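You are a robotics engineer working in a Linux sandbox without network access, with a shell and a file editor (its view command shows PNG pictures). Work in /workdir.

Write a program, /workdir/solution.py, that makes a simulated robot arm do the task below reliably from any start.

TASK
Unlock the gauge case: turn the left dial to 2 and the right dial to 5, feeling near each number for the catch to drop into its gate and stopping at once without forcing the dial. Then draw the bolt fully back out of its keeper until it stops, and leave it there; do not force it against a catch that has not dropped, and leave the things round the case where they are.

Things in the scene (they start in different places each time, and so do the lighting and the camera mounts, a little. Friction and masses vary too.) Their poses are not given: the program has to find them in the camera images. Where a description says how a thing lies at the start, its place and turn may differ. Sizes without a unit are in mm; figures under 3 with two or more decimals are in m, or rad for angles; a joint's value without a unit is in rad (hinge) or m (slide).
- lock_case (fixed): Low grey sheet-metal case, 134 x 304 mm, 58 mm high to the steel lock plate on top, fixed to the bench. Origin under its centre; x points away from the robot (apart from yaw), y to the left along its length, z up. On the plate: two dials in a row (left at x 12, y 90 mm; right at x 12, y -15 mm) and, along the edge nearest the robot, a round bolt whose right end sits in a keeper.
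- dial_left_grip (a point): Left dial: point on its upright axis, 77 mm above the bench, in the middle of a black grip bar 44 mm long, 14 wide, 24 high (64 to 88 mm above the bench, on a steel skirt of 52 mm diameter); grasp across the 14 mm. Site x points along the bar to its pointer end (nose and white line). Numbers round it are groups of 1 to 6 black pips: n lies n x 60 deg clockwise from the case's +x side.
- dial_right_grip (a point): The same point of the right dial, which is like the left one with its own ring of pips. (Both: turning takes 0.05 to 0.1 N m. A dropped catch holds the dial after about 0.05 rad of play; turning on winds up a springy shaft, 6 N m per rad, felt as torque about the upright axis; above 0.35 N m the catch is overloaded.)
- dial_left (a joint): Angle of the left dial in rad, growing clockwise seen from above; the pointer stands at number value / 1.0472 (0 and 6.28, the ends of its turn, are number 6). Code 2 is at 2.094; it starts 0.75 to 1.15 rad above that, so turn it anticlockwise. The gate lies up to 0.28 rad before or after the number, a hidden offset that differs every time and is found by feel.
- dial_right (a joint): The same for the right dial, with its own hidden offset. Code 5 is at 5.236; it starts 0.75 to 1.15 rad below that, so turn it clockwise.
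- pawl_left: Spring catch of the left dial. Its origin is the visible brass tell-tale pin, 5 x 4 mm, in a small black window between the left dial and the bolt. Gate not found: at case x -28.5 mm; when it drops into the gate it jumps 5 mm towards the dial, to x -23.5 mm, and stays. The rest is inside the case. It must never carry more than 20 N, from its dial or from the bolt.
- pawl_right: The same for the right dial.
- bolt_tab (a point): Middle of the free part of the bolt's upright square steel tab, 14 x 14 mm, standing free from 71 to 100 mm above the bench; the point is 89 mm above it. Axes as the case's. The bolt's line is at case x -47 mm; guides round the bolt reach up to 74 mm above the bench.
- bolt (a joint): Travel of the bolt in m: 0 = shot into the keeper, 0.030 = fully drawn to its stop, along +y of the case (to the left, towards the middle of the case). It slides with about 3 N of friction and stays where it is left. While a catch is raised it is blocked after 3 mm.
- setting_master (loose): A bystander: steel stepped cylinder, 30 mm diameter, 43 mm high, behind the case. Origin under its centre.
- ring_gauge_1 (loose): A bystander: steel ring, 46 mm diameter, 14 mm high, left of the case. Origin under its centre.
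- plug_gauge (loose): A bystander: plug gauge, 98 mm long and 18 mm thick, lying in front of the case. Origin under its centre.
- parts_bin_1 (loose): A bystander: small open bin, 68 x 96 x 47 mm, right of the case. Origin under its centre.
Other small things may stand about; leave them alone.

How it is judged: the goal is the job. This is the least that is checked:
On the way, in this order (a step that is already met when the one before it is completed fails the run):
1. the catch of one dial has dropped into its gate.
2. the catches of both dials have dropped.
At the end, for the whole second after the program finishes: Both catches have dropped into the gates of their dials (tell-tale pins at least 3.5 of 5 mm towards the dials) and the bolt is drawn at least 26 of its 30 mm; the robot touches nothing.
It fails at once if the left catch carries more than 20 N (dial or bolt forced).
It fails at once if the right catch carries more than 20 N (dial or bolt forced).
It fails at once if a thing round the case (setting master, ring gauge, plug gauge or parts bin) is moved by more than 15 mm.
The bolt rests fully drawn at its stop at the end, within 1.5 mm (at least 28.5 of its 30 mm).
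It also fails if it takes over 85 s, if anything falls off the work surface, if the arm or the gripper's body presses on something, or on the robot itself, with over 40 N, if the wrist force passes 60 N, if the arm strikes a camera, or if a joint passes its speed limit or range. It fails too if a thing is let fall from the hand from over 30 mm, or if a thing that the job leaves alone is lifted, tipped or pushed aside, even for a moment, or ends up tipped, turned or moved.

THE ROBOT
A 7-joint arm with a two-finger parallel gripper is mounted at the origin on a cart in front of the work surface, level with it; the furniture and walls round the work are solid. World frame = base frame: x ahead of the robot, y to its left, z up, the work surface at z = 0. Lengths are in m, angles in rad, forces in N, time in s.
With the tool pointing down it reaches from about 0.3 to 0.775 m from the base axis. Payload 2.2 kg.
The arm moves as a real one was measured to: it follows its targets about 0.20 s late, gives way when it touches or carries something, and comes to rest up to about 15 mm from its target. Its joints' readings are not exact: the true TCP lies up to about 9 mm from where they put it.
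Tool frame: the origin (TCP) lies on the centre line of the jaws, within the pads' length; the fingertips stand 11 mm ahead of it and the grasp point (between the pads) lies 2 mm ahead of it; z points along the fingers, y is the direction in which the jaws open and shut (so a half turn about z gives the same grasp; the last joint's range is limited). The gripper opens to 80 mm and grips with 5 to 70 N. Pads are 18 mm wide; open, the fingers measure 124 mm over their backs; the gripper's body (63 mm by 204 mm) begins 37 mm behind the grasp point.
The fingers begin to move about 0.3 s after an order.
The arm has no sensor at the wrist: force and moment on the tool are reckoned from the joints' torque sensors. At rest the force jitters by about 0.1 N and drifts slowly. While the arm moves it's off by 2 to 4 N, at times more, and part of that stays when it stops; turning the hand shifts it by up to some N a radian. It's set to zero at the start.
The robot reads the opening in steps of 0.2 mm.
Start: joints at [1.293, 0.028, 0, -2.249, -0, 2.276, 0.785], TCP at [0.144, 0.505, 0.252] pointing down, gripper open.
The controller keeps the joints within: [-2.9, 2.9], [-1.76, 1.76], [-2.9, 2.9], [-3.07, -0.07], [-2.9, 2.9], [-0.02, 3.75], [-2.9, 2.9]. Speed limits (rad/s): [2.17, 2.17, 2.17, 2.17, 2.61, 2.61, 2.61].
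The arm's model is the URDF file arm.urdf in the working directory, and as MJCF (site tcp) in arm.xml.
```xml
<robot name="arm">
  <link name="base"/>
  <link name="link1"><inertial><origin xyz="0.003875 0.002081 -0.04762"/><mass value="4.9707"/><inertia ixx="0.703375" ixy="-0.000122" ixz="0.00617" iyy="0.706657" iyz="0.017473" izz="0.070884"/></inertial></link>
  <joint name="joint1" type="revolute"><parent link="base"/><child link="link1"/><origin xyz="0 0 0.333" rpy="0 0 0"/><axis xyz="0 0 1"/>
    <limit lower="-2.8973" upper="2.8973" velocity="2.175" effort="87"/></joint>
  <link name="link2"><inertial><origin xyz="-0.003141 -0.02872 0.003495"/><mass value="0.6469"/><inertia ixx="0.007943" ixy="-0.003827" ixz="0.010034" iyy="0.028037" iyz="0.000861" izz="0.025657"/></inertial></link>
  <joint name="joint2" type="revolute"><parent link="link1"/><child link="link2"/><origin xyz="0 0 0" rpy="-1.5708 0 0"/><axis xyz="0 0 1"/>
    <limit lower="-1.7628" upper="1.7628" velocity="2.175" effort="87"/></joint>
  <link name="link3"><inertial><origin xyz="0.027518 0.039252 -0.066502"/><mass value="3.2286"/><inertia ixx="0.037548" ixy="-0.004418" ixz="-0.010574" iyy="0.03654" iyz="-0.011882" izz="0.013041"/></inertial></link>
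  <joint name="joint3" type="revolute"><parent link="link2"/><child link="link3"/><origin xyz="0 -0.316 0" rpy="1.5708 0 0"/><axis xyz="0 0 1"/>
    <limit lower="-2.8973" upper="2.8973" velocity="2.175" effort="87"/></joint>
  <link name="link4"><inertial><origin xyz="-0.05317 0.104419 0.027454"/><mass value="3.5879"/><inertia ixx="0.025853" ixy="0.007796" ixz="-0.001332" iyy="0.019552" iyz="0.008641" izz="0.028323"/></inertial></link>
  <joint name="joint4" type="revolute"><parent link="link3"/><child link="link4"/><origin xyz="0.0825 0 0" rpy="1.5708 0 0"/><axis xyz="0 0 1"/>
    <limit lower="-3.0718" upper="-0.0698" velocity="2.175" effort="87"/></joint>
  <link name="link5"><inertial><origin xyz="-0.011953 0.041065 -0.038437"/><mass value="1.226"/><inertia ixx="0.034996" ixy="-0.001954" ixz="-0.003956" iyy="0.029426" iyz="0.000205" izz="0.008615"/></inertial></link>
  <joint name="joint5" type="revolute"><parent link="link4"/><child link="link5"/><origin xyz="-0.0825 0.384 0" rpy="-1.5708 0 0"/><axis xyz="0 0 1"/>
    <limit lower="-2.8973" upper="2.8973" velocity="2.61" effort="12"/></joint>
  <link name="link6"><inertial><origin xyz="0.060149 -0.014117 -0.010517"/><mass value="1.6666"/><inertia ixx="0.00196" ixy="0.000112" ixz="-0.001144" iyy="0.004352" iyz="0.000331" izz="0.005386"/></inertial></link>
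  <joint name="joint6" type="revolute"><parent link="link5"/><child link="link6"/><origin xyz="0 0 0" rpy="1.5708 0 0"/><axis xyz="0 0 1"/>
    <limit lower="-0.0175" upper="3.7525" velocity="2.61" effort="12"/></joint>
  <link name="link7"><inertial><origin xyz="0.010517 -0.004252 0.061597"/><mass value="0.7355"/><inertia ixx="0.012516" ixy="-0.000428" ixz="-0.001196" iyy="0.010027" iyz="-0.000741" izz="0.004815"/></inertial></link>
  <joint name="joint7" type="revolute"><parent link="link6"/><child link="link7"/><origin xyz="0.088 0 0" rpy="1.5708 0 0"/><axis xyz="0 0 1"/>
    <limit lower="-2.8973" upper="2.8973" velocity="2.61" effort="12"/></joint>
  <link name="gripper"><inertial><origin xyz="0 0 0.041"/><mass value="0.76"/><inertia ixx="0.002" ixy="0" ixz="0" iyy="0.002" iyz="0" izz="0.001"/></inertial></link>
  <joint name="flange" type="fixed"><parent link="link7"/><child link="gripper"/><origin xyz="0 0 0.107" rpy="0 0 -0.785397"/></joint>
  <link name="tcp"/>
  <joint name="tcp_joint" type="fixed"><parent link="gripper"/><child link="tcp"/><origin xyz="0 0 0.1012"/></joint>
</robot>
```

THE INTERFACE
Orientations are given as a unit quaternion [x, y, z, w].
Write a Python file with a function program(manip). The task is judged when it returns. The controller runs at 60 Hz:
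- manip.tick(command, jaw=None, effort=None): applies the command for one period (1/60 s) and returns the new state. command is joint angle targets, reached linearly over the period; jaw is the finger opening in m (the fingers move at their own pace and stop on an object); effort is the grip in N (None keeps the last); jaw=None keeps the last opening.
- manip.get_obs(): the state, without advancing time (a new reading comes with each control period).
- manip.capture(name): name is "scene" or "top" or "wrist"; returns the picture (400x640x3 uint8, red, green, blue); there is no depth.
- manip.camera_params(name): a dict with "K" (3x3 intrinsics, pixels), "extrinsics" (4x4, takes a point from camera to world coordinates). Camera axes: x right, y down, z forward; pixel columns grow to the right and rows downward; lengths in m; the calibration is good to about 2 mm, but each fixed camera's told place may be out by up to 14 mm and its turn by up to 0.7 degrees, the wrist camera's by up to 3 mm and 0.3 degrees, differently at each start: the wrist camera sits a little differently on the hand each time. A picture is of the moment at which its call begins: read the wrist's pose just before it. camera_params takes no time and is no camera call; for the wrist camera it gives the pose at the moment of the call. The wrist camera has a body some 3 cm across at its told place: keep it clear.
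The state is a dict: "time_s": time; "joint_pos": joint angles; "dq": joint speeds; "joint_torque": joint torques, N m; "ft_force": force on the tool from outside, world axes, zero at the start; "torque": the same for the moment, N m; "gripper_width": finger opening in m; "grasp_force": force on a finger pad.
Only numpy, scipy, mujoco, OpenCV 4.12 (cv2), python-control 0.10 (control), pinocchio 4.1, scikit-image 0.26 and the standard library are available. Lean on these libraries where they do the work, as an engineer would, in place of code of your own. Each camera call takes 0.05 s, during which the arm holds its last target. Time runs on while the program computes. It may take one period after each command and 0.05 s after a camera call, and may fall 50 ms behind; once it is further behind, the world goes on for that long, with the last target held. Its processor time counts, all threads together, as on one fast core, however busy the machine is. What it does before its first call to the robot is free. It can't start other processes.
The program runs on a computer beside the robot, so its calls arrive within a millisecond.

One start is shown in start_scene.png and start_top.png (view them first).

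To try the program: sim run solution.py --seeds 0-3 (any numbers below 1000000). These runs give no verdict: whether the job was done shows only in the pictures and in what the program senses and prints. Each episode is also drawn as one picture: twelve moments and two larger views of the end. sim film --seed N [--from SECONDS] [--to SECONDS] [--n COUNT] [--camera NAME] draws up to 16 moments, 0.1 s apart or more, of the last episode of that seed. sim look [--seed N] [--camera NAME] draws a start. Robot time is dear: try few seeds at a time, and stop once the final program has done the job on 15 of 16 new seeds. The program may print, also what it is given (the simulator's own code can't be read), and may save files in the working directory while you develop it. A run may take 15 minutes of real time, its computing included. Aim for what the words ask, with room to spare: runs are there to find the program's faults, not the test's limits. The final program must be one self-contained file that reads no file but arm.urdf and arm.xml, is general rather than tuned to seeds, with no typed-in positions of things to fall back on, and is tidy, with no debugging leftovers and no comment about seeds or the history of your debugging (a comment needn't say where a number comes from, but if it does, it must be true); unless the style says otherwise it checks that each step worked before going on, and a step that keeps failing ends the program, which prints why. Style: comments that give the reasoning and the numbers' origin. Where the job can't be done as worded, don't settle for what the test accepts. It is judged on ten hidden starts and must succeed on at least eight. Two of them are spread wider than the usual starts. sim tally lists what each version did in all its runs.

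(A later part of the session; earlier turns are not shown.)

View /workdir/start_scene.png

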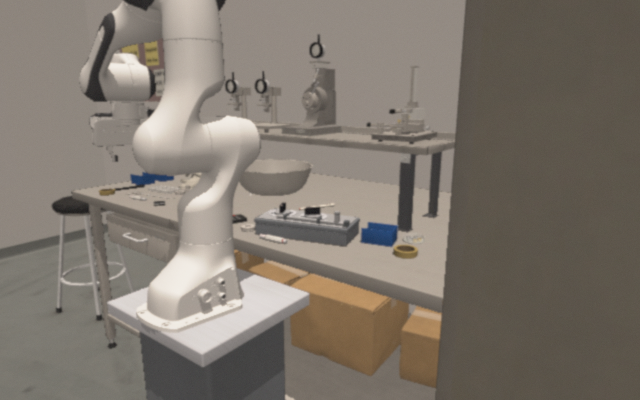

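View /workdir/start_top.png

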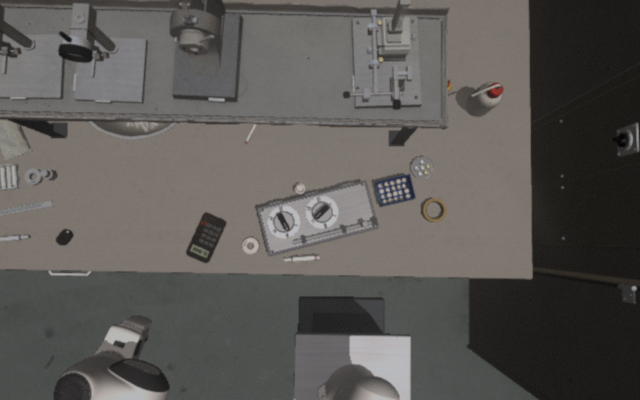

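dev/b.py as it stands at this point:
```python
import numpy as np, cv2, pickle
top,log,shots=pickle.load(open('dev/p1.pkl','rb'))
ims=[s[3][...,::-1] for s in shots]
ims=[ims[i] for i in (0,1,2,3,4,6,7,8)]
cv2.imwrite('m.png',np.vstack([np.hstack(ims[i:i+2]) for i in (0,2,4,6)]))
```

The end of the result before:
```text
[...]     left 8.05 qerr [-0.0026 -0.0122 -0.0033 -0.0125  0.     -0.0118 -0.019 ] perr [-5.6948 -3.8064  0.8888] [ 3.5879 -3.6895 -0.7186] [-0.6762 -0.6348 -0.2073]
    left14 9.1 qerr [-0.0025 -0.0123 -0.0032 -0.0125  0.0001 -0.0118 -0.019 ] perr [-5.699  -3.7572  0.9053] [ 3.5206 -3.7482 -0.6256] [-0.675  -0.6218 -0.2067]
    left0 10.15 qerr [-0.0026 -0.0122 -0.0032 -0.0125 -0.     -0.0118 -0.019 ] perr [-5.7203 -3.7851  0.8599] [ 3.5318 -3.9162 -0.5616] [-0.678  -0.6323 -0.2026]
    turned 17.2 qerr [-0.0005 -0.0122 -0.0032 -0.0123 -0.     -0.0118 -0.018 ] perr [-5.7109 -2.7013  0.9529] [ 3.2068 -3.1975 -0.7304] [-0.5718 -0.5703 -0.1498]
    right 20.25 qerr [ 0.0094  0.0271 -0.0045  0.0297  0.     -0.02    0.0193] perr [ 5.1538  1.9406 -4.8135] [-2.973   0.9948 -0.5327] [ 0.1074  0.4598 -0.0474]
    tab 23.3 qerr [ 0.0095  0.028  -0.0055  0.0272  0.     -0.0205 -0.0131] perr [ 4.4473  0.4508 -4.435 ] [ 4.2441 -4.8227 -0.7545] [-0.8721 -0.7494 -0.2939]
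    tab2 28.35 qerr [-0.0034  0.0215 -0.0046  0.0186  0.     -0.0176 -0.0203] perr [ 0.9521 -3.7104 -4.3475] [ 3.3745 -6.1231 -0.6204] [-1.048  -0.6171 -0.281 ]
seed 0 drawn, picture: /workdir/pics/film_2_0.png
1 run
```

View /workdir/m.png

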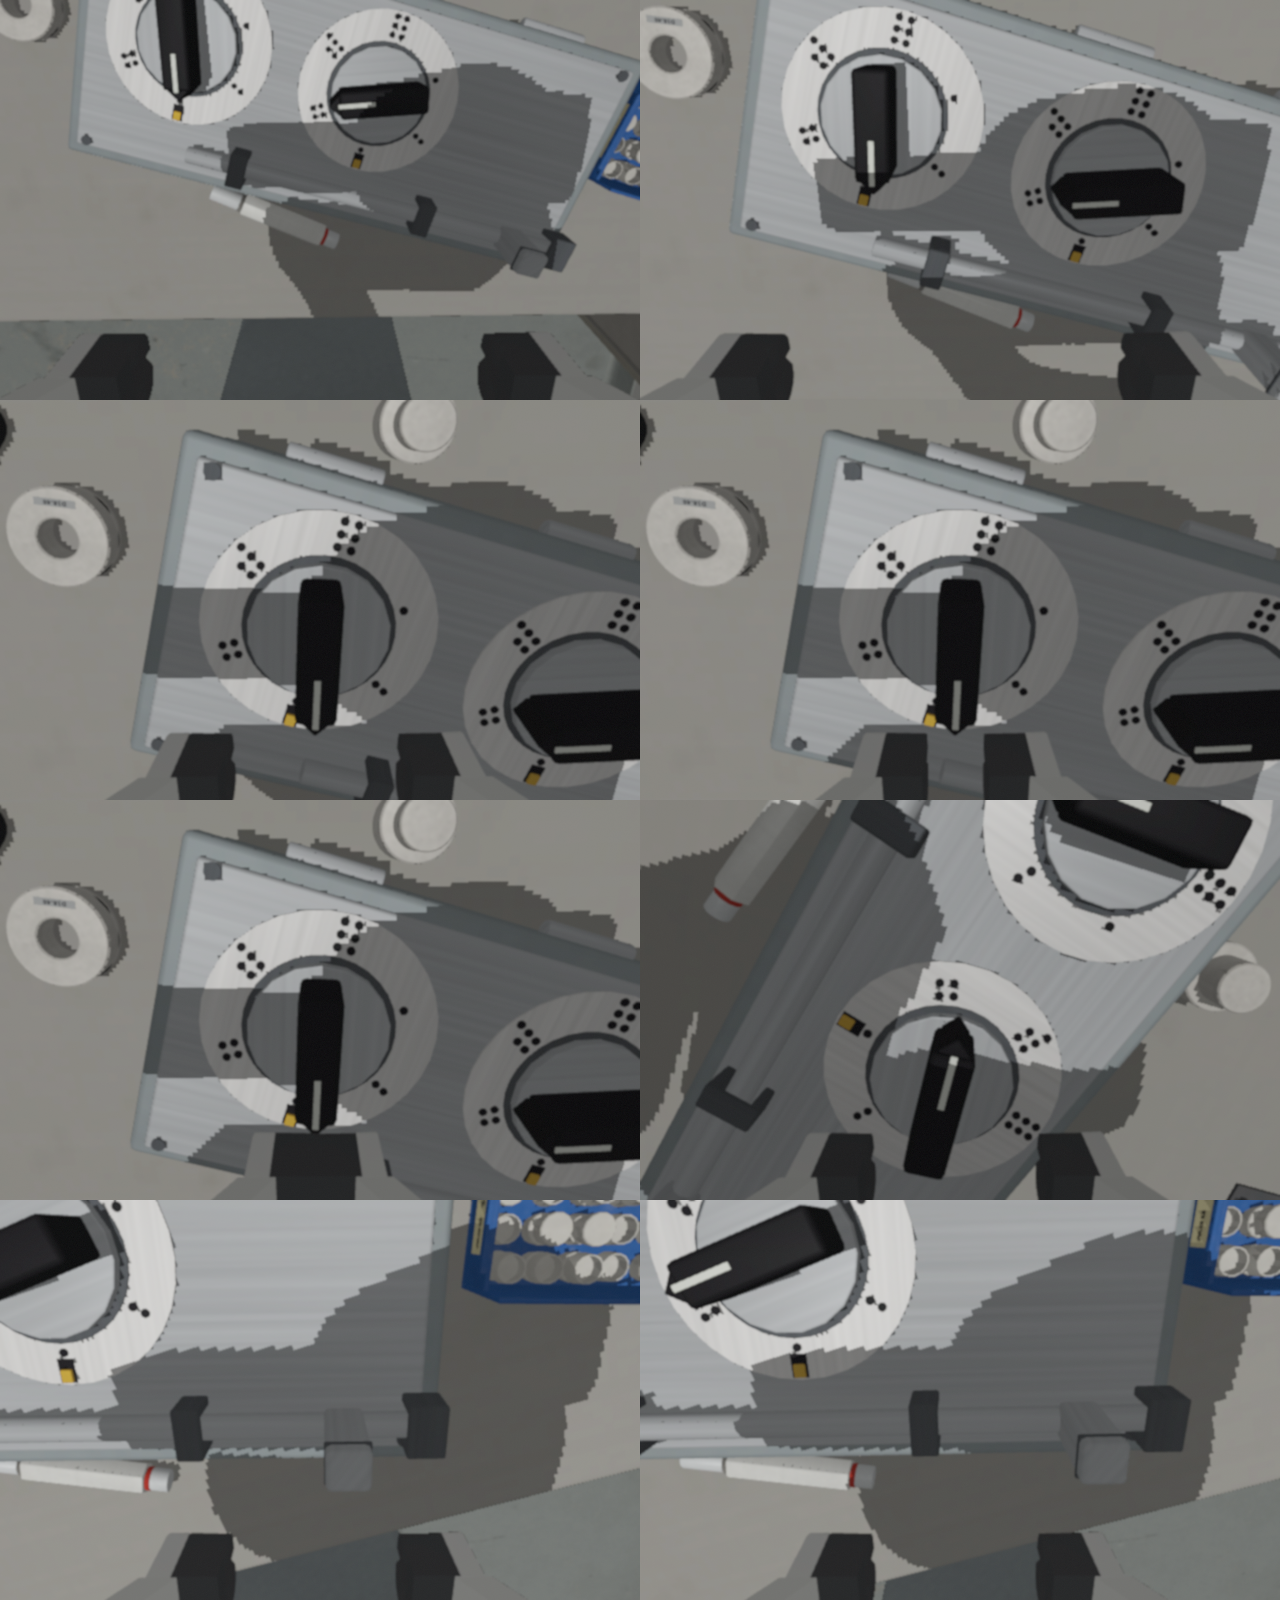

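```bash
cd /workdir; cat > dev/c.py <<'E'
import numpy as np, pickle, matplotlib; matplotlib.use('Agg'); import matplotlib.pyplot as P
top,log,shots=pickle.load(open('dev/p1.pkl','rb'))
t=np.array([o['time_s'] for q,o in log]);qc=np.array([q for q,o in log]);g=lambda k:np.array([o[k] for q,o in log])
f,a=P.subplots(6,1,figsize=(16,16),sharex=True)
a[0].plot(t,g('joint_pos')-qc);a[0].set_ylim(-.06,.06);a[0].legend(range(1,8))
a[1].plot(t,g('ft_force'));a[2].plot(t,g('torque'));a[3].plot(t,g('joint_torque')[:,6]);a[3].plot(t,g('torque')[:,2]);a[4].plot(t,g('dq'));a[4].set_ylim(-.15,.15);a[5].plot(t,g('gripper_width'))
for x in a:x.grid()
P.tight_layout();P.savefig('m.png',dpi=90)
E
python dev/c.py
```

View /workdir/m.png

View /workdir/pics/film_2_0.png

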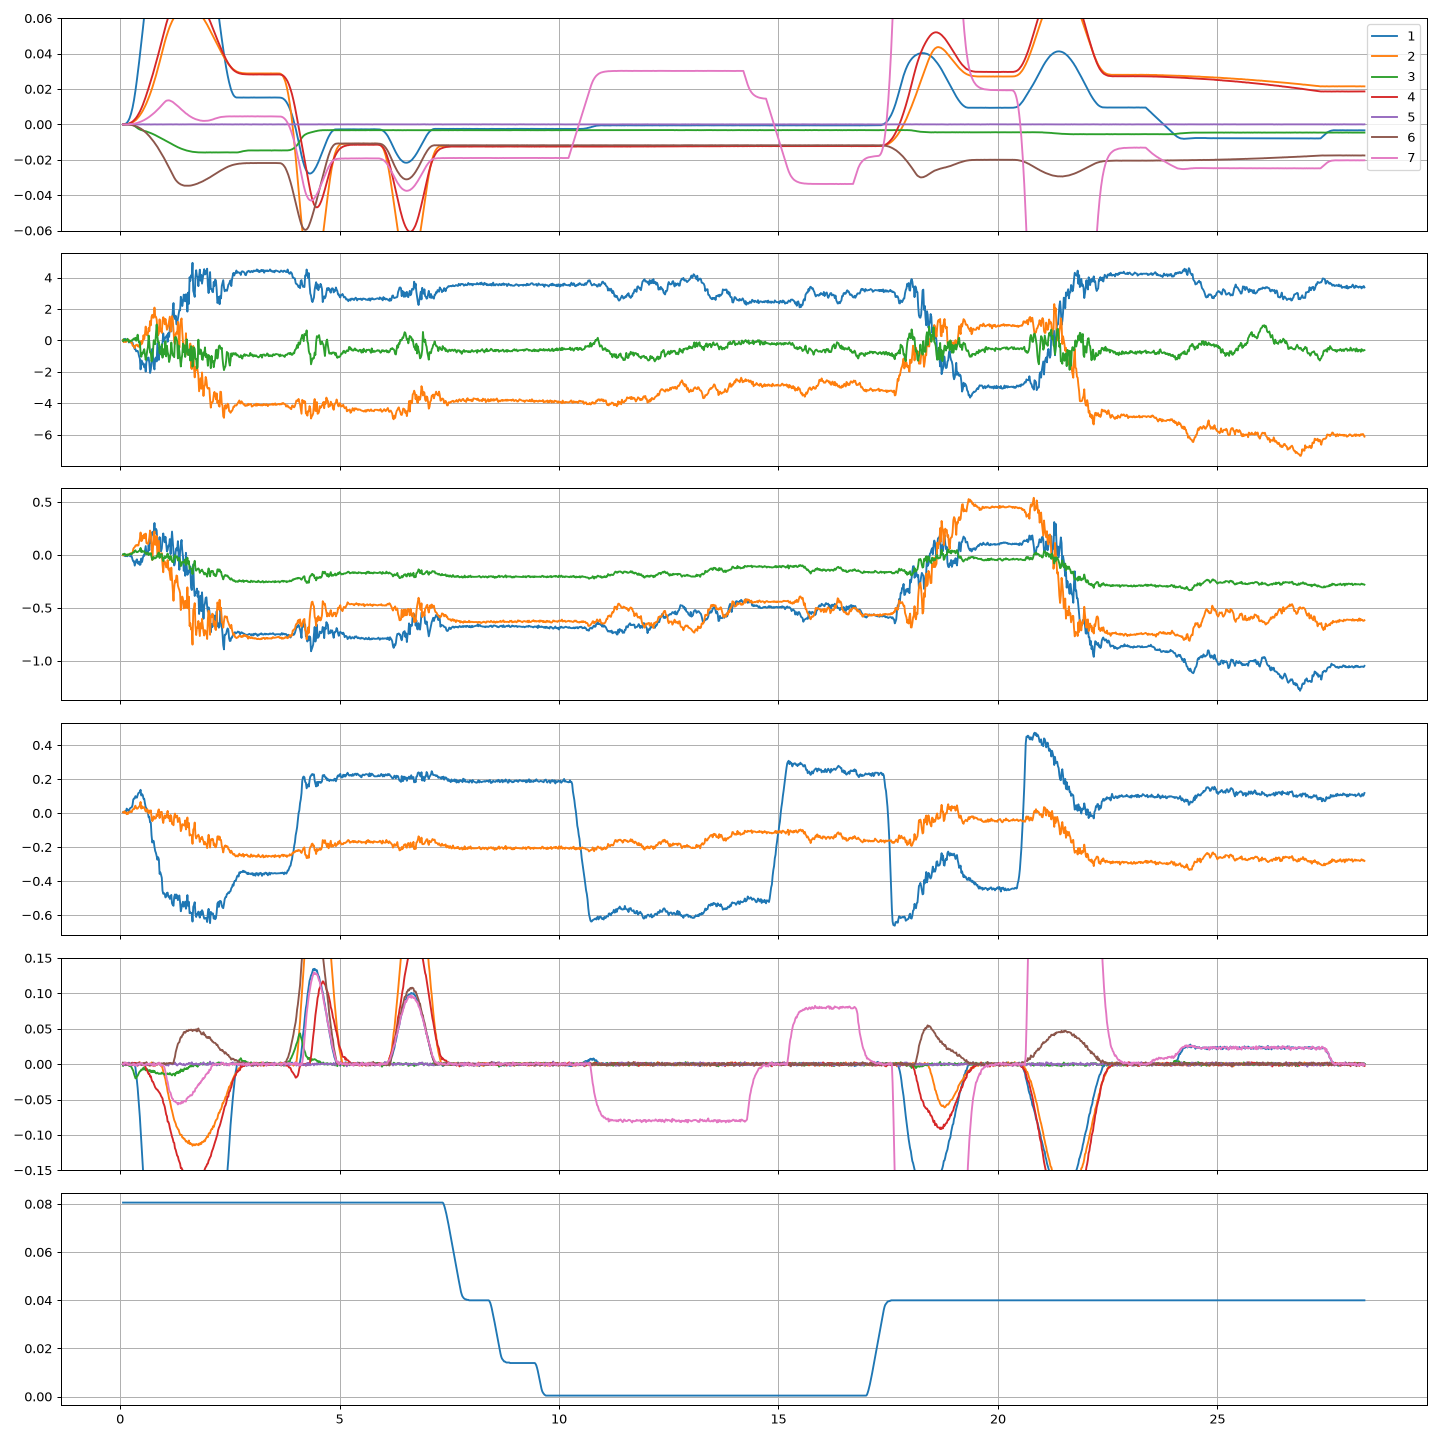

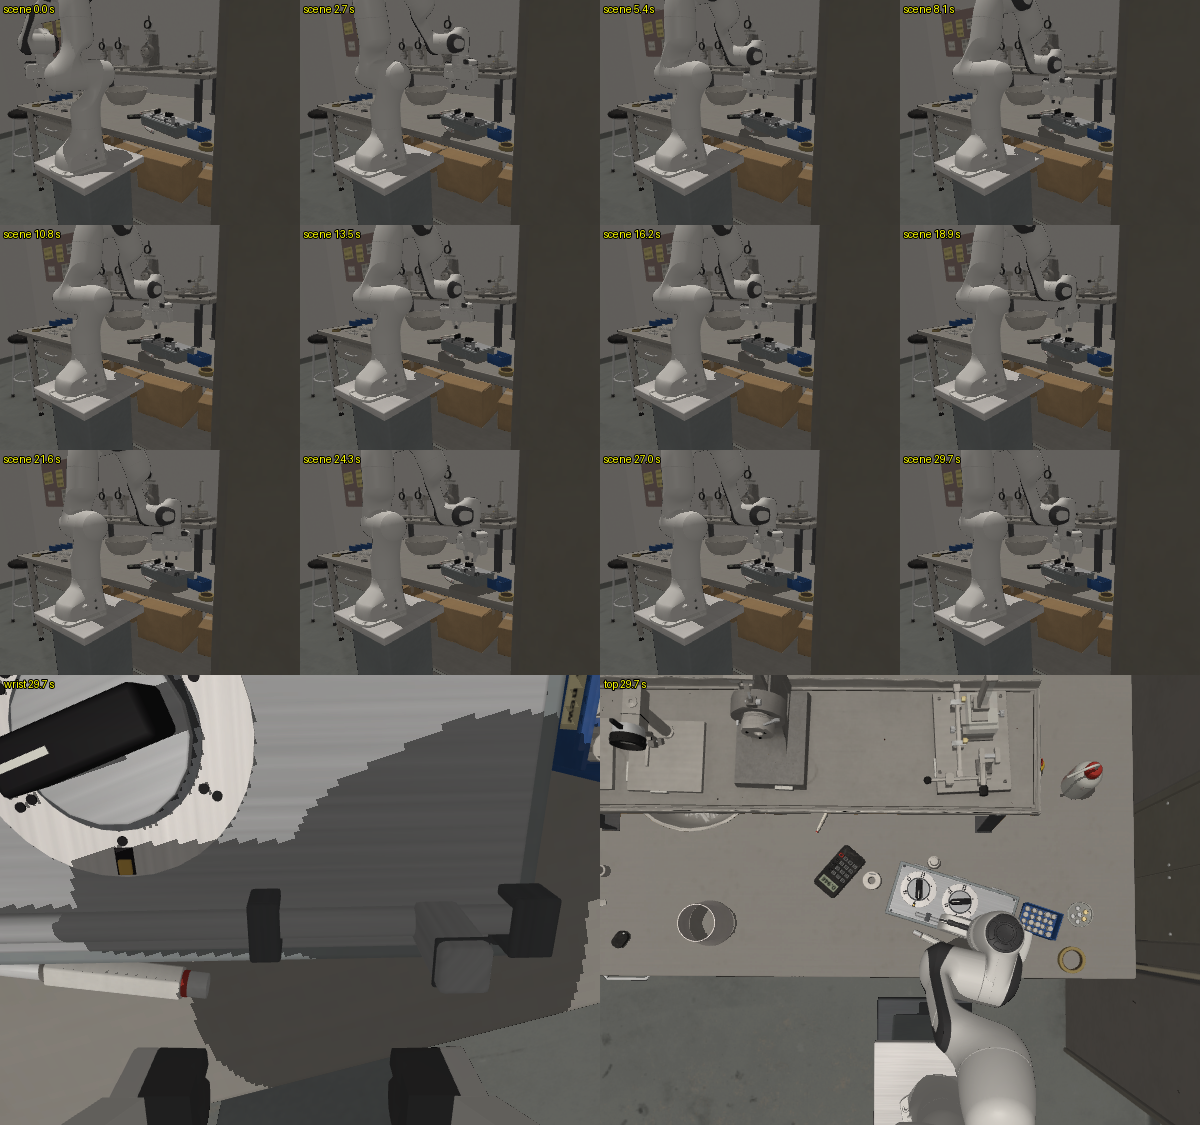

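```bash
cd /workdir; cat > dev/d.py <<'E'
import numpy as np, pickle, mujoco, matplotlib; matplotlib.use('Agg'); import matplotlib.pyplot as P
from scipy.signal import savgol_filter as sg
np.set_printoptions(precision=3,suppress=True,linewidth=150)
top,log,shots=pickle.load(open('dev/p1.pkl','rb'))
t=np.array([o['time_s'] for q,o in log]);qc=np.array([q for q,o in log]);g=lambda k:np.array([o[k] for q,o in log])
M=mujoco.MjModel.from_xml_path('arm.xml');D=mujoco.MjData(M)
q=g('joint_pos');dq=g('dq');ddq=sg(dq,9,2,deriv=1,delta=1/60,axis=0);W=np.c_[g('ft_force'),g('torque')]
Js=[];G=[];I=[];Rs=[]
for i in range(len(t)):
    D.qpos[:]=q[i];D.qvel[:]=dq[i];mujoco.mj_forward(M,D);J=np.zeros((6,7));mujoco.mj_jacSite(M,D,J[:3],J[3:],0);Js.append(J);G.append(D.qfrc_bias.copy());r=np.zeros(7);mujoco.mj_mulM(M,D,r,ddq[i]);I.append(r);Rs.append(D.site_xmat[0].reshape(3,3).copy())
Js=np.array(Js);G=np.array(G);I=np.array(I);Rs=np.array(Rs)
tau=g('joint_torque')-G-np.einsum('nij,ni->nj',Js,W)*-1
tau2=g('joint_torque')-G+np.einsum('nij,ni->nj',Js,W)*-1
print(np.diff(tau,axis=0).std(0),np.diff(tau2,axis=0).std(0), np.diff(g('joint_torque')-G,axis=0).std(0))
f,a=P.subplots(7,1,figsize=(16,16),sharex=True)
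for dl in (0,1,2,3,4,5):
    e=np.vstack([np.repeat(qc[:1],dl,0),qc[:len(qc)-dl]])-q
    A=[]
    for v in (e,-dq):
        for j in range(7): c=np.zeros_like(e);c[:,j]=v[:,j];A.append(c.ravel())
        for s in (slice(0,3),slice(3,6)): A.append(np.einsum('nij,nik,nk->nj',Js[:,s],Js[:,s],v).ravel())
    for j in range(7): c=np.zeros_like(e);c[:,j]=1;A.append(c.ravel())
    A=np.array(A).T;x=np.linalg.lstsq(A,tau.ravel(),rcond=None)[0];r=(A@x).reshape(-1,7)-tau;print(dl,r.std(0),x[:9],x[9:18],x[18:])
    if dl==2:
        for j in range(7):a[j].plot(t,tau[:,j]);a[j].plot(t,(A@x).reshape(-1,7)[:,j]);a[j].plot(t,dq[:,j]*5);a[j].grid()
P.tight_layout();P.savefig('m.png',dpi=90)
s=(t>10.5)&(t<17)
Wt=np.c_[np.einsum('nji,nj->ni',Rs,W[:,:3]),np.einsum('nji,nj->ni',Rs,W[:,3:])]
for WW in (W,Wt):
  for s in ((t>10.5)&(t<17),t>0,t>24):
    A=np.c_[WW[s,:3],np.ones(s.sum())];x=np.linalg.lstsq(A,WW[s,3:],rcond=None)[0];print(x.T,(A@x-WW[s,3:]).std(0),WW[s,3:].std(0))
print(q[(t>8.3)&(t<10)].std(0)*1e3)
E
python dev/d.py
```

View /workdir/m.png

```text
[0.043 0.056 0.042 0.054 0.019 0.031 0.016] [0.219 0.247 0.228 0.3   0.068 0.149 0.028] [0.11  0.121 0.113 0.141 0.028 0.064 0.018]
0 [0.326 0.271 0.233 0.267 0.15  0.204 0.189] [ 38.151  41.33   27.863  30.344 383.038  33.29    8.66  169.087   7.552] [ 7.073 10.329  6.701  8.472  5.722  5.862  1.593 25.8    1.531] [ 0.137 -0.312  0.199  0.292 -0.2    0.201  0.032]
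1 [0.282 0.245 0.209 0.252 0.147 0.196 0.153] [ 42.704  41.575  29.222  29.317 418.777  37.175   9.765 196.038   9.245] [ 7.252 10.093  6.681  8.066  5.416  6.049  1.682 27.2    1.725] [ 0.127 -0.259  0.175  0.228 -0.205  0.107  0.022]
2 [0.232 0.221 0.181 0.239 0.146 0.188 0.113] [ 46.704  41.653  31.427  28.008 463.241  41.314  10.608 225.587  10.988] [ 7.199  9.806  6.299  7.623  5.253  6.148  1.688 28.059  1.871] [ 0.114 -0.206  0.146  0.16  -0.209  0.008  0.014]
3 [0.178 0.201 0.151 0.23  0.148 0.183 0.069] [ 49.603  41.642  34.676  26.456 511.565  45.706  11.081 256.407  12.522] [ 6.866  9.481  5.521  7.157  5.294  6.15   1.605 28.099  1.926] [ 0.097 -0.155  0.11   0.093 -0.214 -0.092  0.009]
4 [0.123 0.186 0.121 0.226 0.153 0.181 0.027] [ 50.974  41.63   38.945  24.755 555.229  50.259  11.187 286.48   13.587] [ 6.256  9.127  4.34   6.683  5.569  6.03   1.447 27.06   1.864] [ 0.077 -0.112  0.067  0.033 -0.217 -0.187  0.007]
5 [0.08  0.177 0.095 0.225 0.158 0.181 0.024] [ 50.733  41.676  43.891  23.048 585.535  54.74   11.026 313.502  14.055] [ 5.431  8.742  2.792  6.219  6.007  5.756  1.247 24.785  1.692] [ 0.055 -0.082  0.022 -0.014 -0.22  -0.271  0.007]
[[-0.002  0.166  0.046 -0.006]
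 [-0.169  0.002 -0.001 -0.024]
 [-0.055  0.021  0.005  0.082]] [0.01  0.009 0.009] [0.086 0.085 0.035]
[[ 0.002  0.168  0.037 -0.024]
 [-0.163  0.004  0.007 -0.034]
 [-0.012  0.029  0.013 -0.043]] [0.016 0.017 0.033] [0.354 0.32  0.087]
[[-0.002  0.167  0.04  -0.018]
 [-0.169 -0.002 -0.021 -0.062]
 [-0.043  0.02  -0.001 -0.013]] [0.01  0.01  0.005] [0.079 0.076 0.019]
[[ 0.    -0.162 -0.045 -0.033]
 [ 0.171  0.003 -0.008  0.011]
 [ 0.047  0.012  0.     0.005]] [0.01  0.01  0.006] [0.062 0.119 0.036]
[[ 0.004 -0.167 -0.043 -0.024]
 [ 0.174  0.012 -0.013 -0.025]
 [ 0.047  0.015 -0.001 -0.007]] [0.017 0.015 0.011] [0.35  0.266 0.092]
[[-0.001 -0.167 -0.044  0.   ]
 [ 0.169 -0.002 -0.013  0.065]
 [ 0.047  0.011 -0.001  0.012]] [0.01  0.01  0.005] [0.086 0.069 0.019]
[0.026 0.023 0.022 0.026 0.024 0.02  0.021]
```

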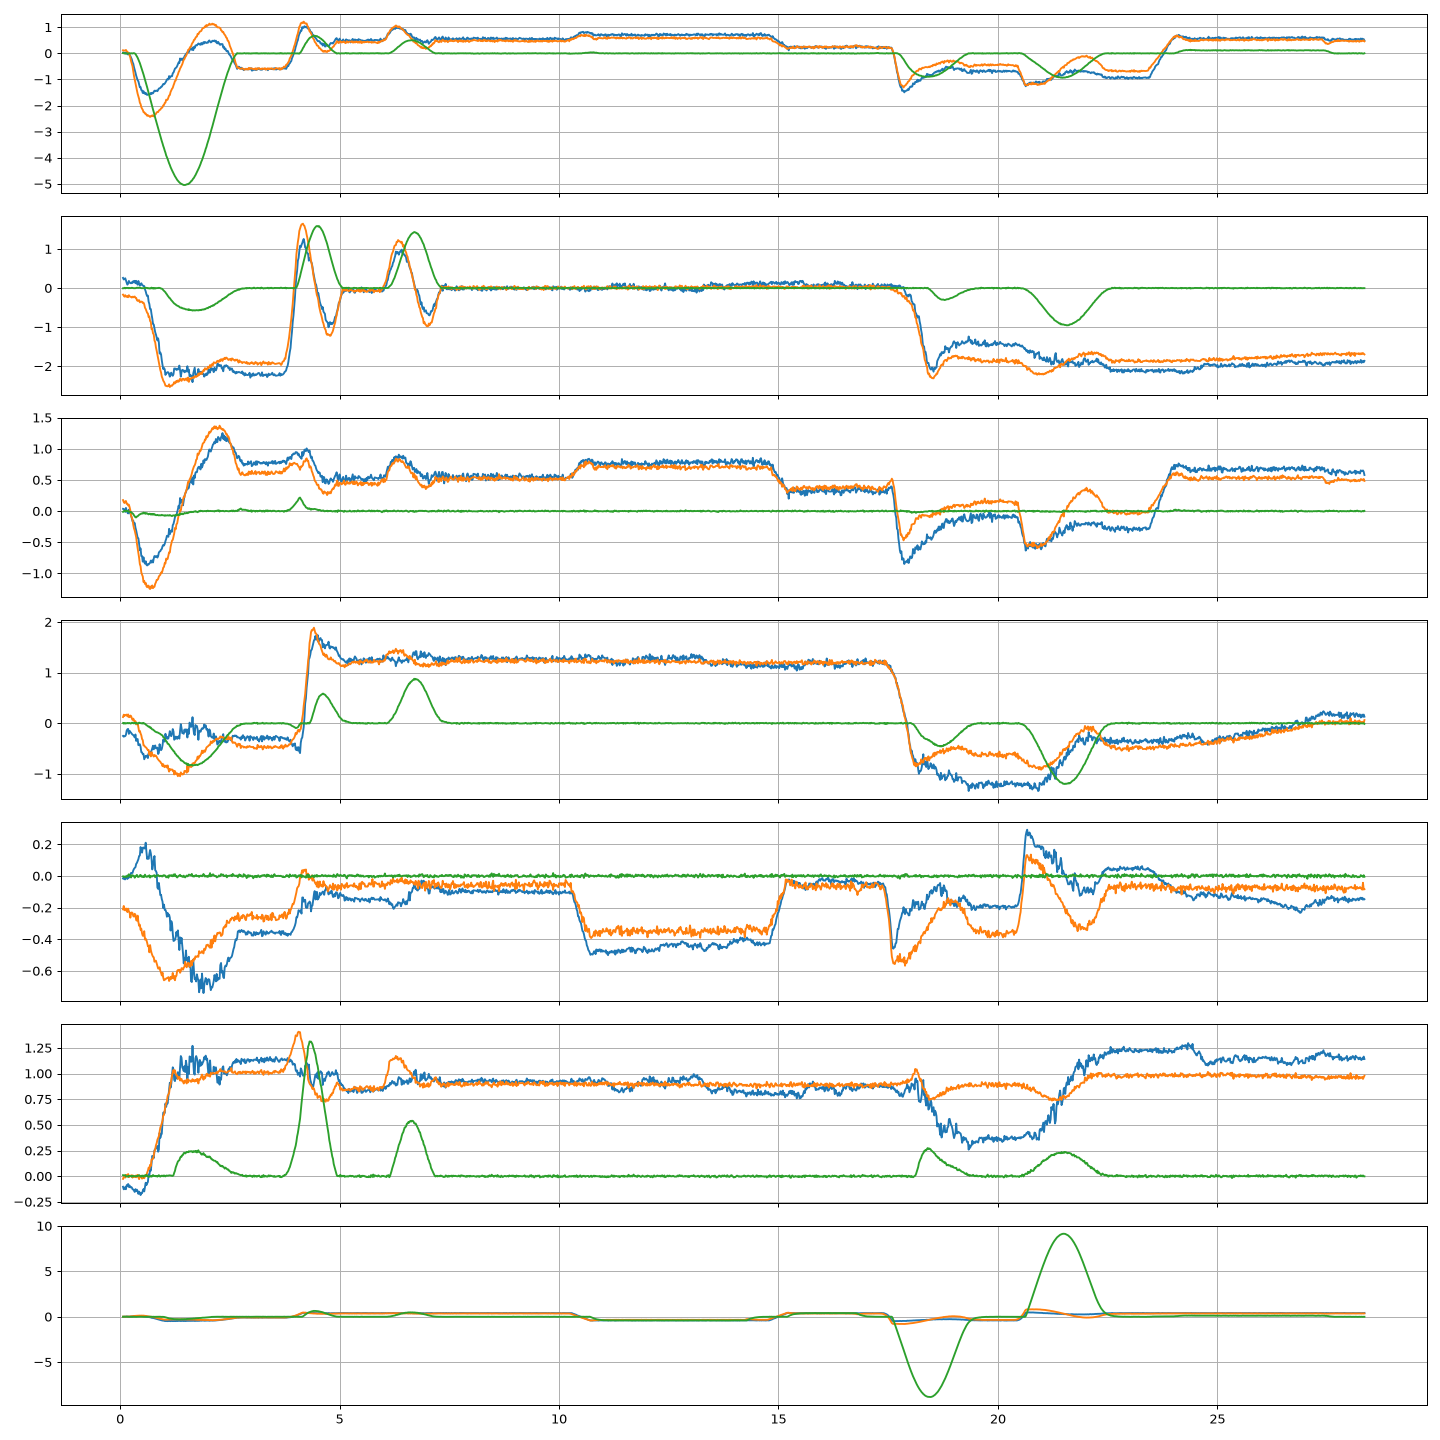

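```bash
cd /workdir; cat > dev/model.py <<'E'
import numpy as np, mujoco
class Sim:
    """my own stand-in of the arm, fitted to a log"""
    def __init__(s,q0,p):
        s.M=mujoco.MjModel.from_xml_path('/workdir/arm.xml');s.M.opt.gravity[:]=0;s.M.opt.timestep=1/480;s.M.opt.integrator=3
        s.M.dof_frictionloss[:]=p['fr'];s.M.dof_solimp[:]=[.9999,.9999,.001,.5,2];s.M.dof_solref[:]=[.005,1]
        s.D=mujoco.MjData(s.M);s.D.qpos[:]=q0;s.p=p;s.h=[np.array(q0)]*12;s.t=0;s.J=np.zeros((6,7));mujoco.mj_forward(s.M,s.D);s.ext=None
    def step(s,qc):
        p=s.p;s.h=s.h[1:]+[np.array(qc)];D=s.D;J=s.J
        mujoco.mj_jac(s.M,D,J[:3],J[3:],D.site_xpos[0]-p['off']*D.site_xmat[0].reshape(3,3)[:,2],8)
        K=np.diag(p['kq'])+J.T@(np.repeat(p['kx'],3)[:,None]*J);B=np.diag(p['dq'])+J.T@(np.repeat(p['dx'],3)[:,None]*J)
        for i in range(8):
            x=10+(i+1)/8-p['delay'];k=min(int(x),10);c=s.h[k]+(x-k)*(s.h[k+1]-s.h[k])
            D.qfrc_applied[:]=K@(c-D.qpos)-B@D.qvel+p['bias']+(s.ext(s) if s.ext else 0)
            mujoco.mj_step(s.M,D)
        s.t+=1/60
        return D.qpos.copy(),D.qvel.copy()
E
cat > dev/fit.py <<'E'
import sys;sys.path.insert(0,'dev')
from model import *;import pickle
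from scipy.optimize import least_squares
np.set_printoptions(precision=3,suppress=True,linewidth=150)
top,log,shots=pickle.load(open('dev/p1.pkl','rb'))
t=np.array([o['time_s'] for q,o in log]);qc=np.array([q for q,o in log]);q=np.array([o['joint_pos'] for _,o in log])
n=np.round(np.diff(np.r_[t[0]-1/60,t])*60).astype(int)
def P(x): return dict(kq=np.array([40,30,50,25,35,25,10.])*x[0],kx=np.array([400*x[1],15*x[2]]),dq=np.array([4,6,5,5,3,2,1.])*x[3],dx=np.array([37*x[4],2*x[5]]),delay=x[6],off=x[7],fr=np.abs(x[8:15]),bias=x[15:22])
def res(x):
    s=Sim(q[0],P(x));r=[]
    for i in range(len(t)):
        for k in range(n[i]-1):s.step(qc[max(i-1,0)])
        r.append(s.step(qc[i])[0]-q[i])
    return np.r_[np.array(r).ravel(),.01*(x-x0)*np.r_[np.ones(6)*2,.1,1,np.ones(14)]]
x0=np.r_[1,1,1,1,1,1,4.5,.1,.7,1,.7,1,.7,.6,.4,0,1,0,-.2,0,0,0]
def jac(x):
    r=res(x);return np.array([(res(x+np.eye(22)[i]*.01)-r)/.01 for i in range(22)]).T
r=least_squares(res,x0,jac,max_nfev=15);print(P(r.x),r.fun[:-22].reshape(-1,7).std(0)*1e3);pickle.dump(P(r.x),open('dev/par.pkl','wb'))
E
time python dev/fit.py
```

```bash
cd /workdir; cat > dev/e.py <<'E'
import numpy as np, cv2, pickle
top,log,shots=pickle.load(open('dev/p1.pkl','rb'))
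def rect(s,c,z,half=.06,px=1e-4*1.5,yaw=0):
    E=np.linalg.inv(s[2]['extrinsics']);K=s[2]['K'];n=int(2*half/px)
    R=np.array([[np.cos(yaw),-np.sin(yaw)],[np.sin(yaw),np.cos(yaw)]])
    A=np.zeros((4,3));A[:2,:2]=R@np.array([[0,-px],[-px,0]]);A[:2,2]=c+R@[half,half];A[2,2]=z;A[3,2]=1
    return cv2.warpPerspective(s[3][...,::-1],K@E[:3]@A,(n,n),flags=cv2.INTER_CUBIC|cv2.WARP_INVERSE_MAP)
a=[rect(shots[2],[.535,.054],.058,yaw=-.3),rect(shots[6],[.503,-.044],.058,yaw=-.3),rect(shots[1],[.503,-.044],.058,yaw=-.3),rect(shots[7],[.41,-.12],.1,yaw=-.3)]
cv2.imwrite('m.png',cv2.convertScaleAbs(np.vstack([np.hstack(a[:2]),np.hstack(a[2:])]),alpha=1.3))
E
python dev/e.py
```

View /workdir/m.png

```text
{'kq': array([48.124, 36.093, 60.155, 30.078, 42.109, 30.078, 12.031]), 'kx': array([394.823,  15.034]), 'dq': array([5.704, 8.557, 7.131, 7.131, 4.278, 2.852, 1.426]), 'dx': array([31.371,  1.911]), 'delay': np.float64(4.64762540997814), 'off': np.float64(0.10261345306458645), 'fr': array([0.9  , 1.185, 0.702, 1.027, 0.7  , 0.708, 0.429]), 'bias': array([ 0.16 ,  0.766, -0.188, -0.145, -0.043, -0.086,  0.005])} [0.497 0.514 0.365 0.503 0.023 0.725 0.312]

real	0m44.850s
user	0m52.877s
sys	0m0.075s
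```

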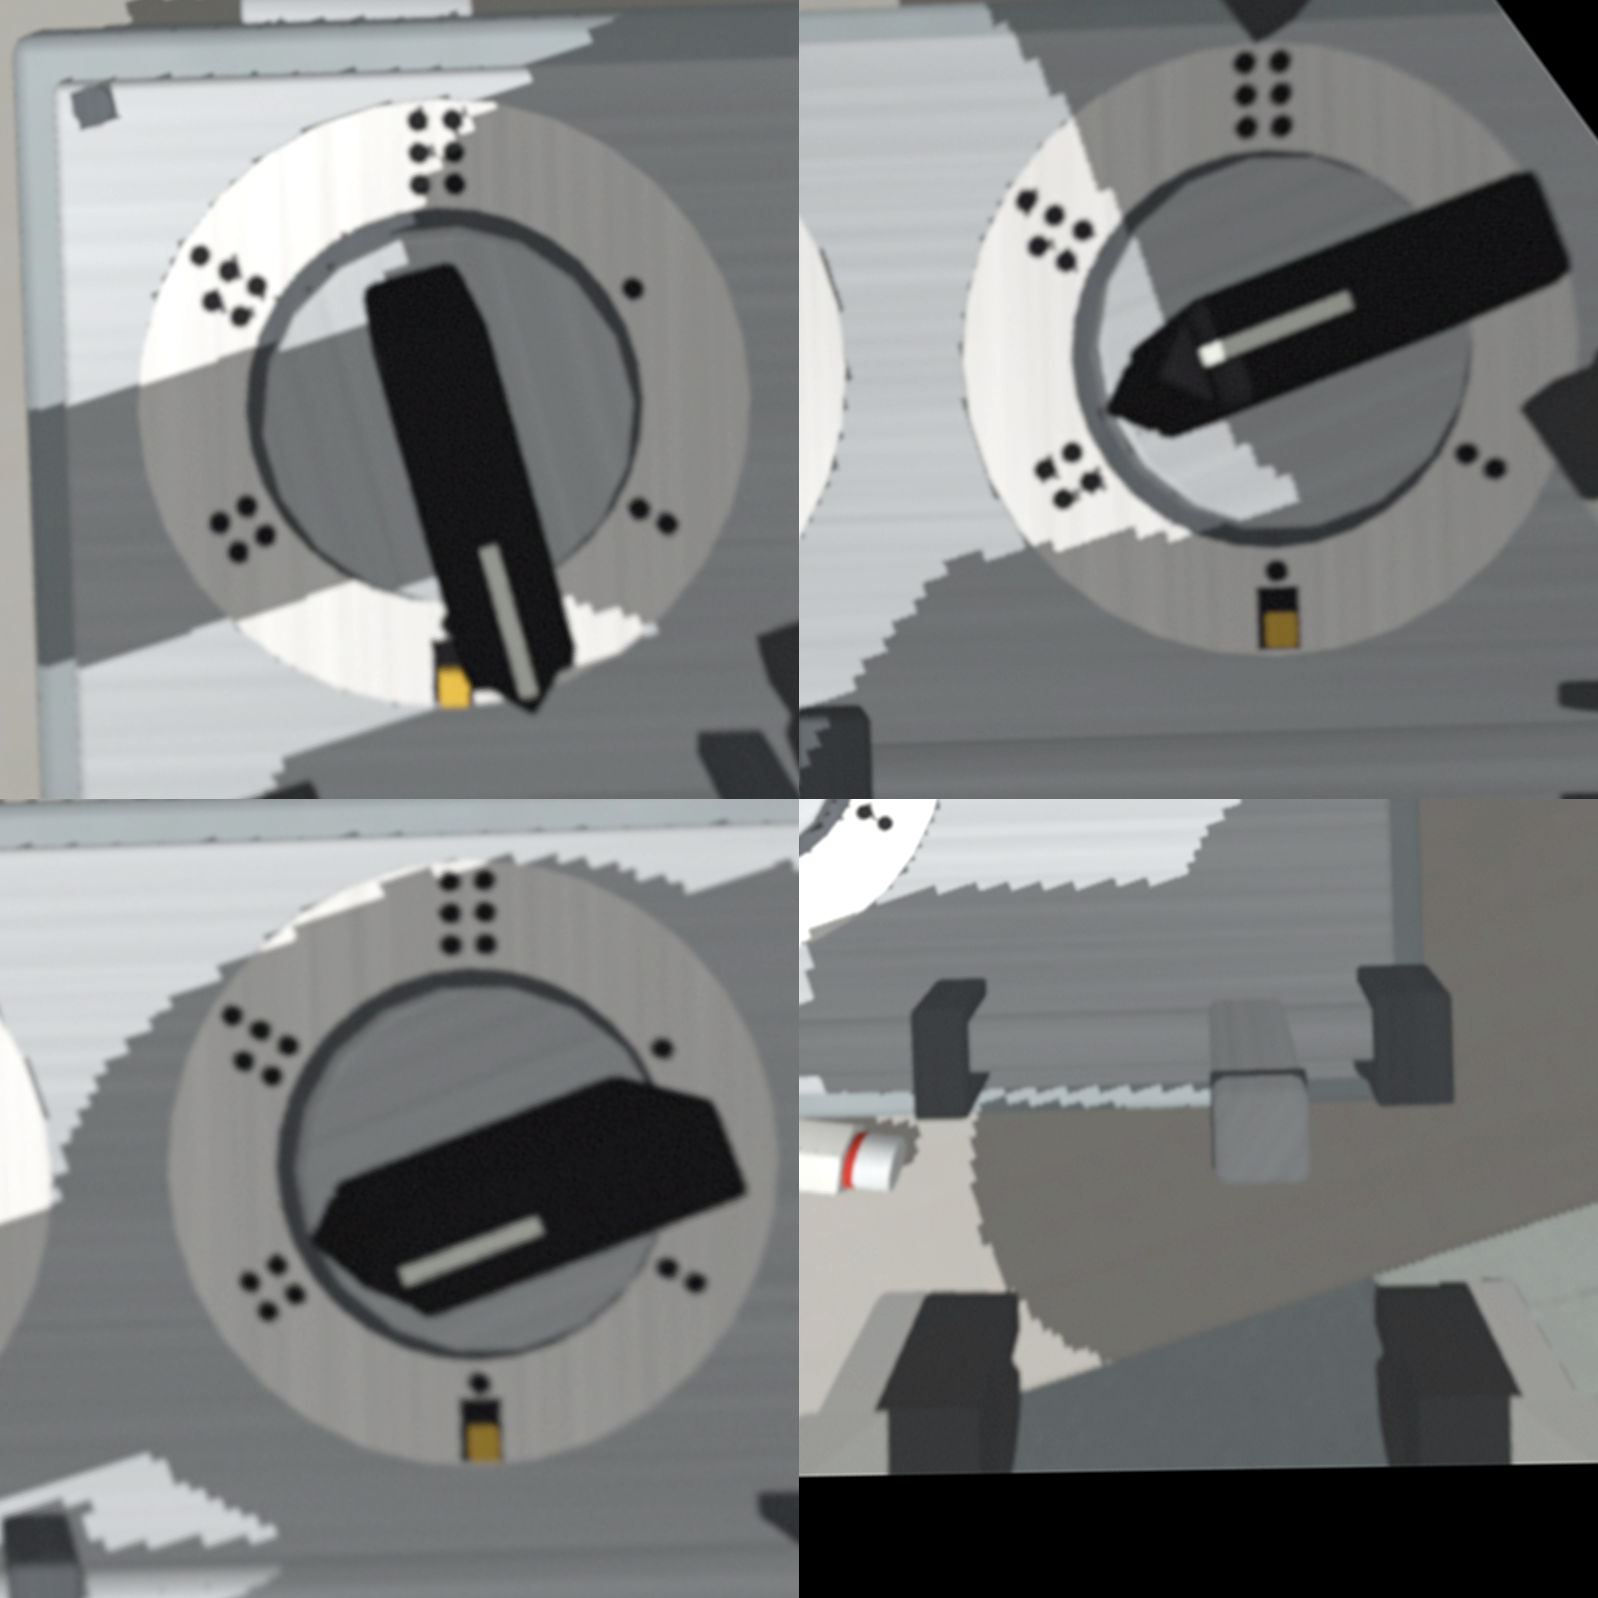

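```bash
cd /workdir; cat > dev/g.py <<'E'
import numpy as np, cv2, pickle
from scipy.optimize import least_squares
from scipy.spatial.transform import Rotation as Ro
np.set_printoptions(precision=2,suppress=True,linewidth=150)
top,log,shots=pickle.load(open('dev/p1.pkl','rb'))
def pips(g):
    r0,dr,s=g[:3];out=[]
    for cy in (.09,-.015):
        for n,l in {1:[(0,0)],2:[(0,0),(1,0)],3:[(0,0)],4:[(0,1),(0,-1),(1,1),(1,-1)],5:[(0,1),(0,-1),(1,1),(1,-1),(2,-1)],6:[(i,j) for i in range(3) for j in (1,-1)]}.items():
            a=-n*np.pi/3;u=np.array([np.cos(a),np.sin(a)]);v=np.array([-u[1],u[0]])
            out+=[[*(np.array([.012,cy])+u*(r0+dr*i)+v*s*j),.058] for i,j in l]
    return np.array(out)
def T(x): M=np.eye(4);M[:3,:3]=Ro.from_rotvec(x[3:]).as_matrix();M[:3,3]=x[:3];return M
def proj(s,x,P,k=0):
    c=(np.linalg.inv(s[2]['extrinsics'])@T(x))[:3]@np.c_[P,np.ones(len(P))].T;c=c/c[2];c[:2]*=1+k*(c[0]**2+c[1]**2);return (s[2]['K']@c)[:2].T
def blobs(s):
    g=cv2.cvtColor(s[3],cv2.COLOR_RGB2GRAY).astype('f');d=1-g/(1+cv2.morphologyEx(g,cv2.MORPH_CLOSE,cv2.getStructuringElement(2,(15,15))))
    n,l,st,c=cv2.connectedComponentsWithStats((d>.5).astype('u1'));return c[(st[:,4]>6)&(st[:,4]<90)&(st[:,2]<13)&(st[:,3]<13)]
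g=[.033,.0048,.0026,0];S=[];X=[]
for i in (0,1,2,5,6):
    s=shots[i];B=blobs(s);x=np.array([.497,-.033,0,0,0,-.28]);P=pips(g);U=proj(s,x,P)
    a,b=np.nonzero(np.linalg.norm(U[:,None]-B,axis=2)<60);A,inl=cv2.estimateAffinePartial2D(U[a],B[b],ransacReprojThreshold=3,maxIters=5000);k=inl.ravel()>0
    a,b=a[k],b[k]
    for it in range(2):
        x=least_squares(lambda x:(proj(s,x,P[a])-B[b]).ravel(),x).x
        a,b=np.nonzero(np.linalg.norm(proj(s,x,P)[:,None]-B,axis=2)<3)
    S.append((s,a,B[b]));X.append(x);print(s[0],len(a),x*1e3,(proj(s,x,P[a])-B[b]).std())
for usek in (0,1):
  r=least_squares(lambda p:np.concatenate([(proj(s,p[4+6*i:10+6*i],pips(p)[a],p[3]*usek)-B).ravel() for i,(s,a,B) in enumerate(S)]),np.r_[g,np.ravel(X)],loss='soft_l1',f_scale=.3)
  print(r.x[:4]*1e3,r.fun.std());print(r.x[4:].reshape(-1,6)*1e3)
# shelf front edge
d=pickle.load(open('dev/p0.pkl','rb'))
def ray(c,u,v):
    p=d[c][0];E=p['extrinsics'];return E[:3,3],E[:3,:3]@np.linalg.solve(p['K'],[u,v,1])
def tri(a,b):
    (o,r),(p,s)=ray('top',*a),ray('scene',*b);k=np.linalg.lstsq(np.c_[r,-s],p-o,rcond=None)[0];return (o+k[0]*r)*1e3,(p+k[1]*s)*1e3
print(tri((454,124),(427,135)),tri((454,124),(427,142)),tri((410,140),(408,221)))
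E
python dev/g.py; for s in $(seq 6 29); do sim look --seed $s --camera top >/dev/null; done; ls pics; python -c "
import cv2,numpy as np,glob,re
fs=sorted(glob.glob('pics/look_*.png'),key=lambda f:int(re.findall(r'\d+',f)[0]))[6:]
ims=[cv2.imread(f)[90:290,200:520] for f in fs]
cv2.imwrite('m.png',np.vstack([np.hstack(ims[i:i+4]) for i in range(0,24,4)]))
"
```

View /workdir/m.png

```text
look 23 [ 495.98  -34.77    0.79   54.81   36.48 -278.05] 0.38778103478093556
look2 23 [ 496.93  -40.49   -1.84  -25.88   -5.77 -269.39] 0.35047972565248536
left 21 [ 497.86  -35.51    0.04    4.21   -9.87 -268.4 ] 0.16578887989281746
turned 22 [ 498.29  -36.09    0.1     4.67  -11.83 -268.04] 0.23653729220576897
right 21 [ 499.84  -40.14   -0.28  -24.54   -7.24 -270.94] 0.4375707843284659
[  33.34    4.82    2.6  1204.18] 0.2722955510902386
[[ 495.12  -34.03   -0.79   71.     50.83 -279.81]
 [ 497.2   -40.07   -2.59  -12.5   -14.11 -268.44]
 [ 497.69  -36.09   -0.64   -3.75  -15.98 -267.02]
 [ 498.04  -36.74   -0.64   -3.13  -16.95 -266.82]
 [ 500.06  -40.09   -1.03  -14.36  -10.23 -265.91]]
[33.35  4.82  2.61  3.82] 0.2720015180203552
[[ 495.06  -34.04   -1.05   71.29   50.74 -279.69]
 [ 497.12  -39.98   -2.73  -10.86  -13.48 -268.55]
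 [ 497.55  -36.     -0.84   -2.68  -14.82 -267.44]
 [ 497.89  -36.65   -0.83   -1.94  -15.75 -267.31]
 [ 500.07  -40.2    -1.17  -15.23  -10.18 -265.96]]
(array([ 673.97, -187.74,  278.18]), array([ 679.24, -198.27,  281.95])) (array([ 677.82, -192.61,  259.22]), array([ 680.61, -198.14,  261.2 ])) (array([ 684.17, -133.02,    5.05]), array([ 686.3 , -136.59,    6.01]))
film_2_0.png
look_1.png
look_10.png
look_11.png
look_12.png
look_13.png
look_14.png
look_15.png
look_16.png
look_17.png
look_18.png
look_19.png
look_2.png
look_20.png
look_21.png
look_22.png
look_23.png
look_24.png
look_25.png
look_26.png
look_27.png
look_28.png
look_29.png
look_3.png
look_30.png
look_4.png
look_5.png
look_6.png
look_7.png
look_8.png
look_9.png
```

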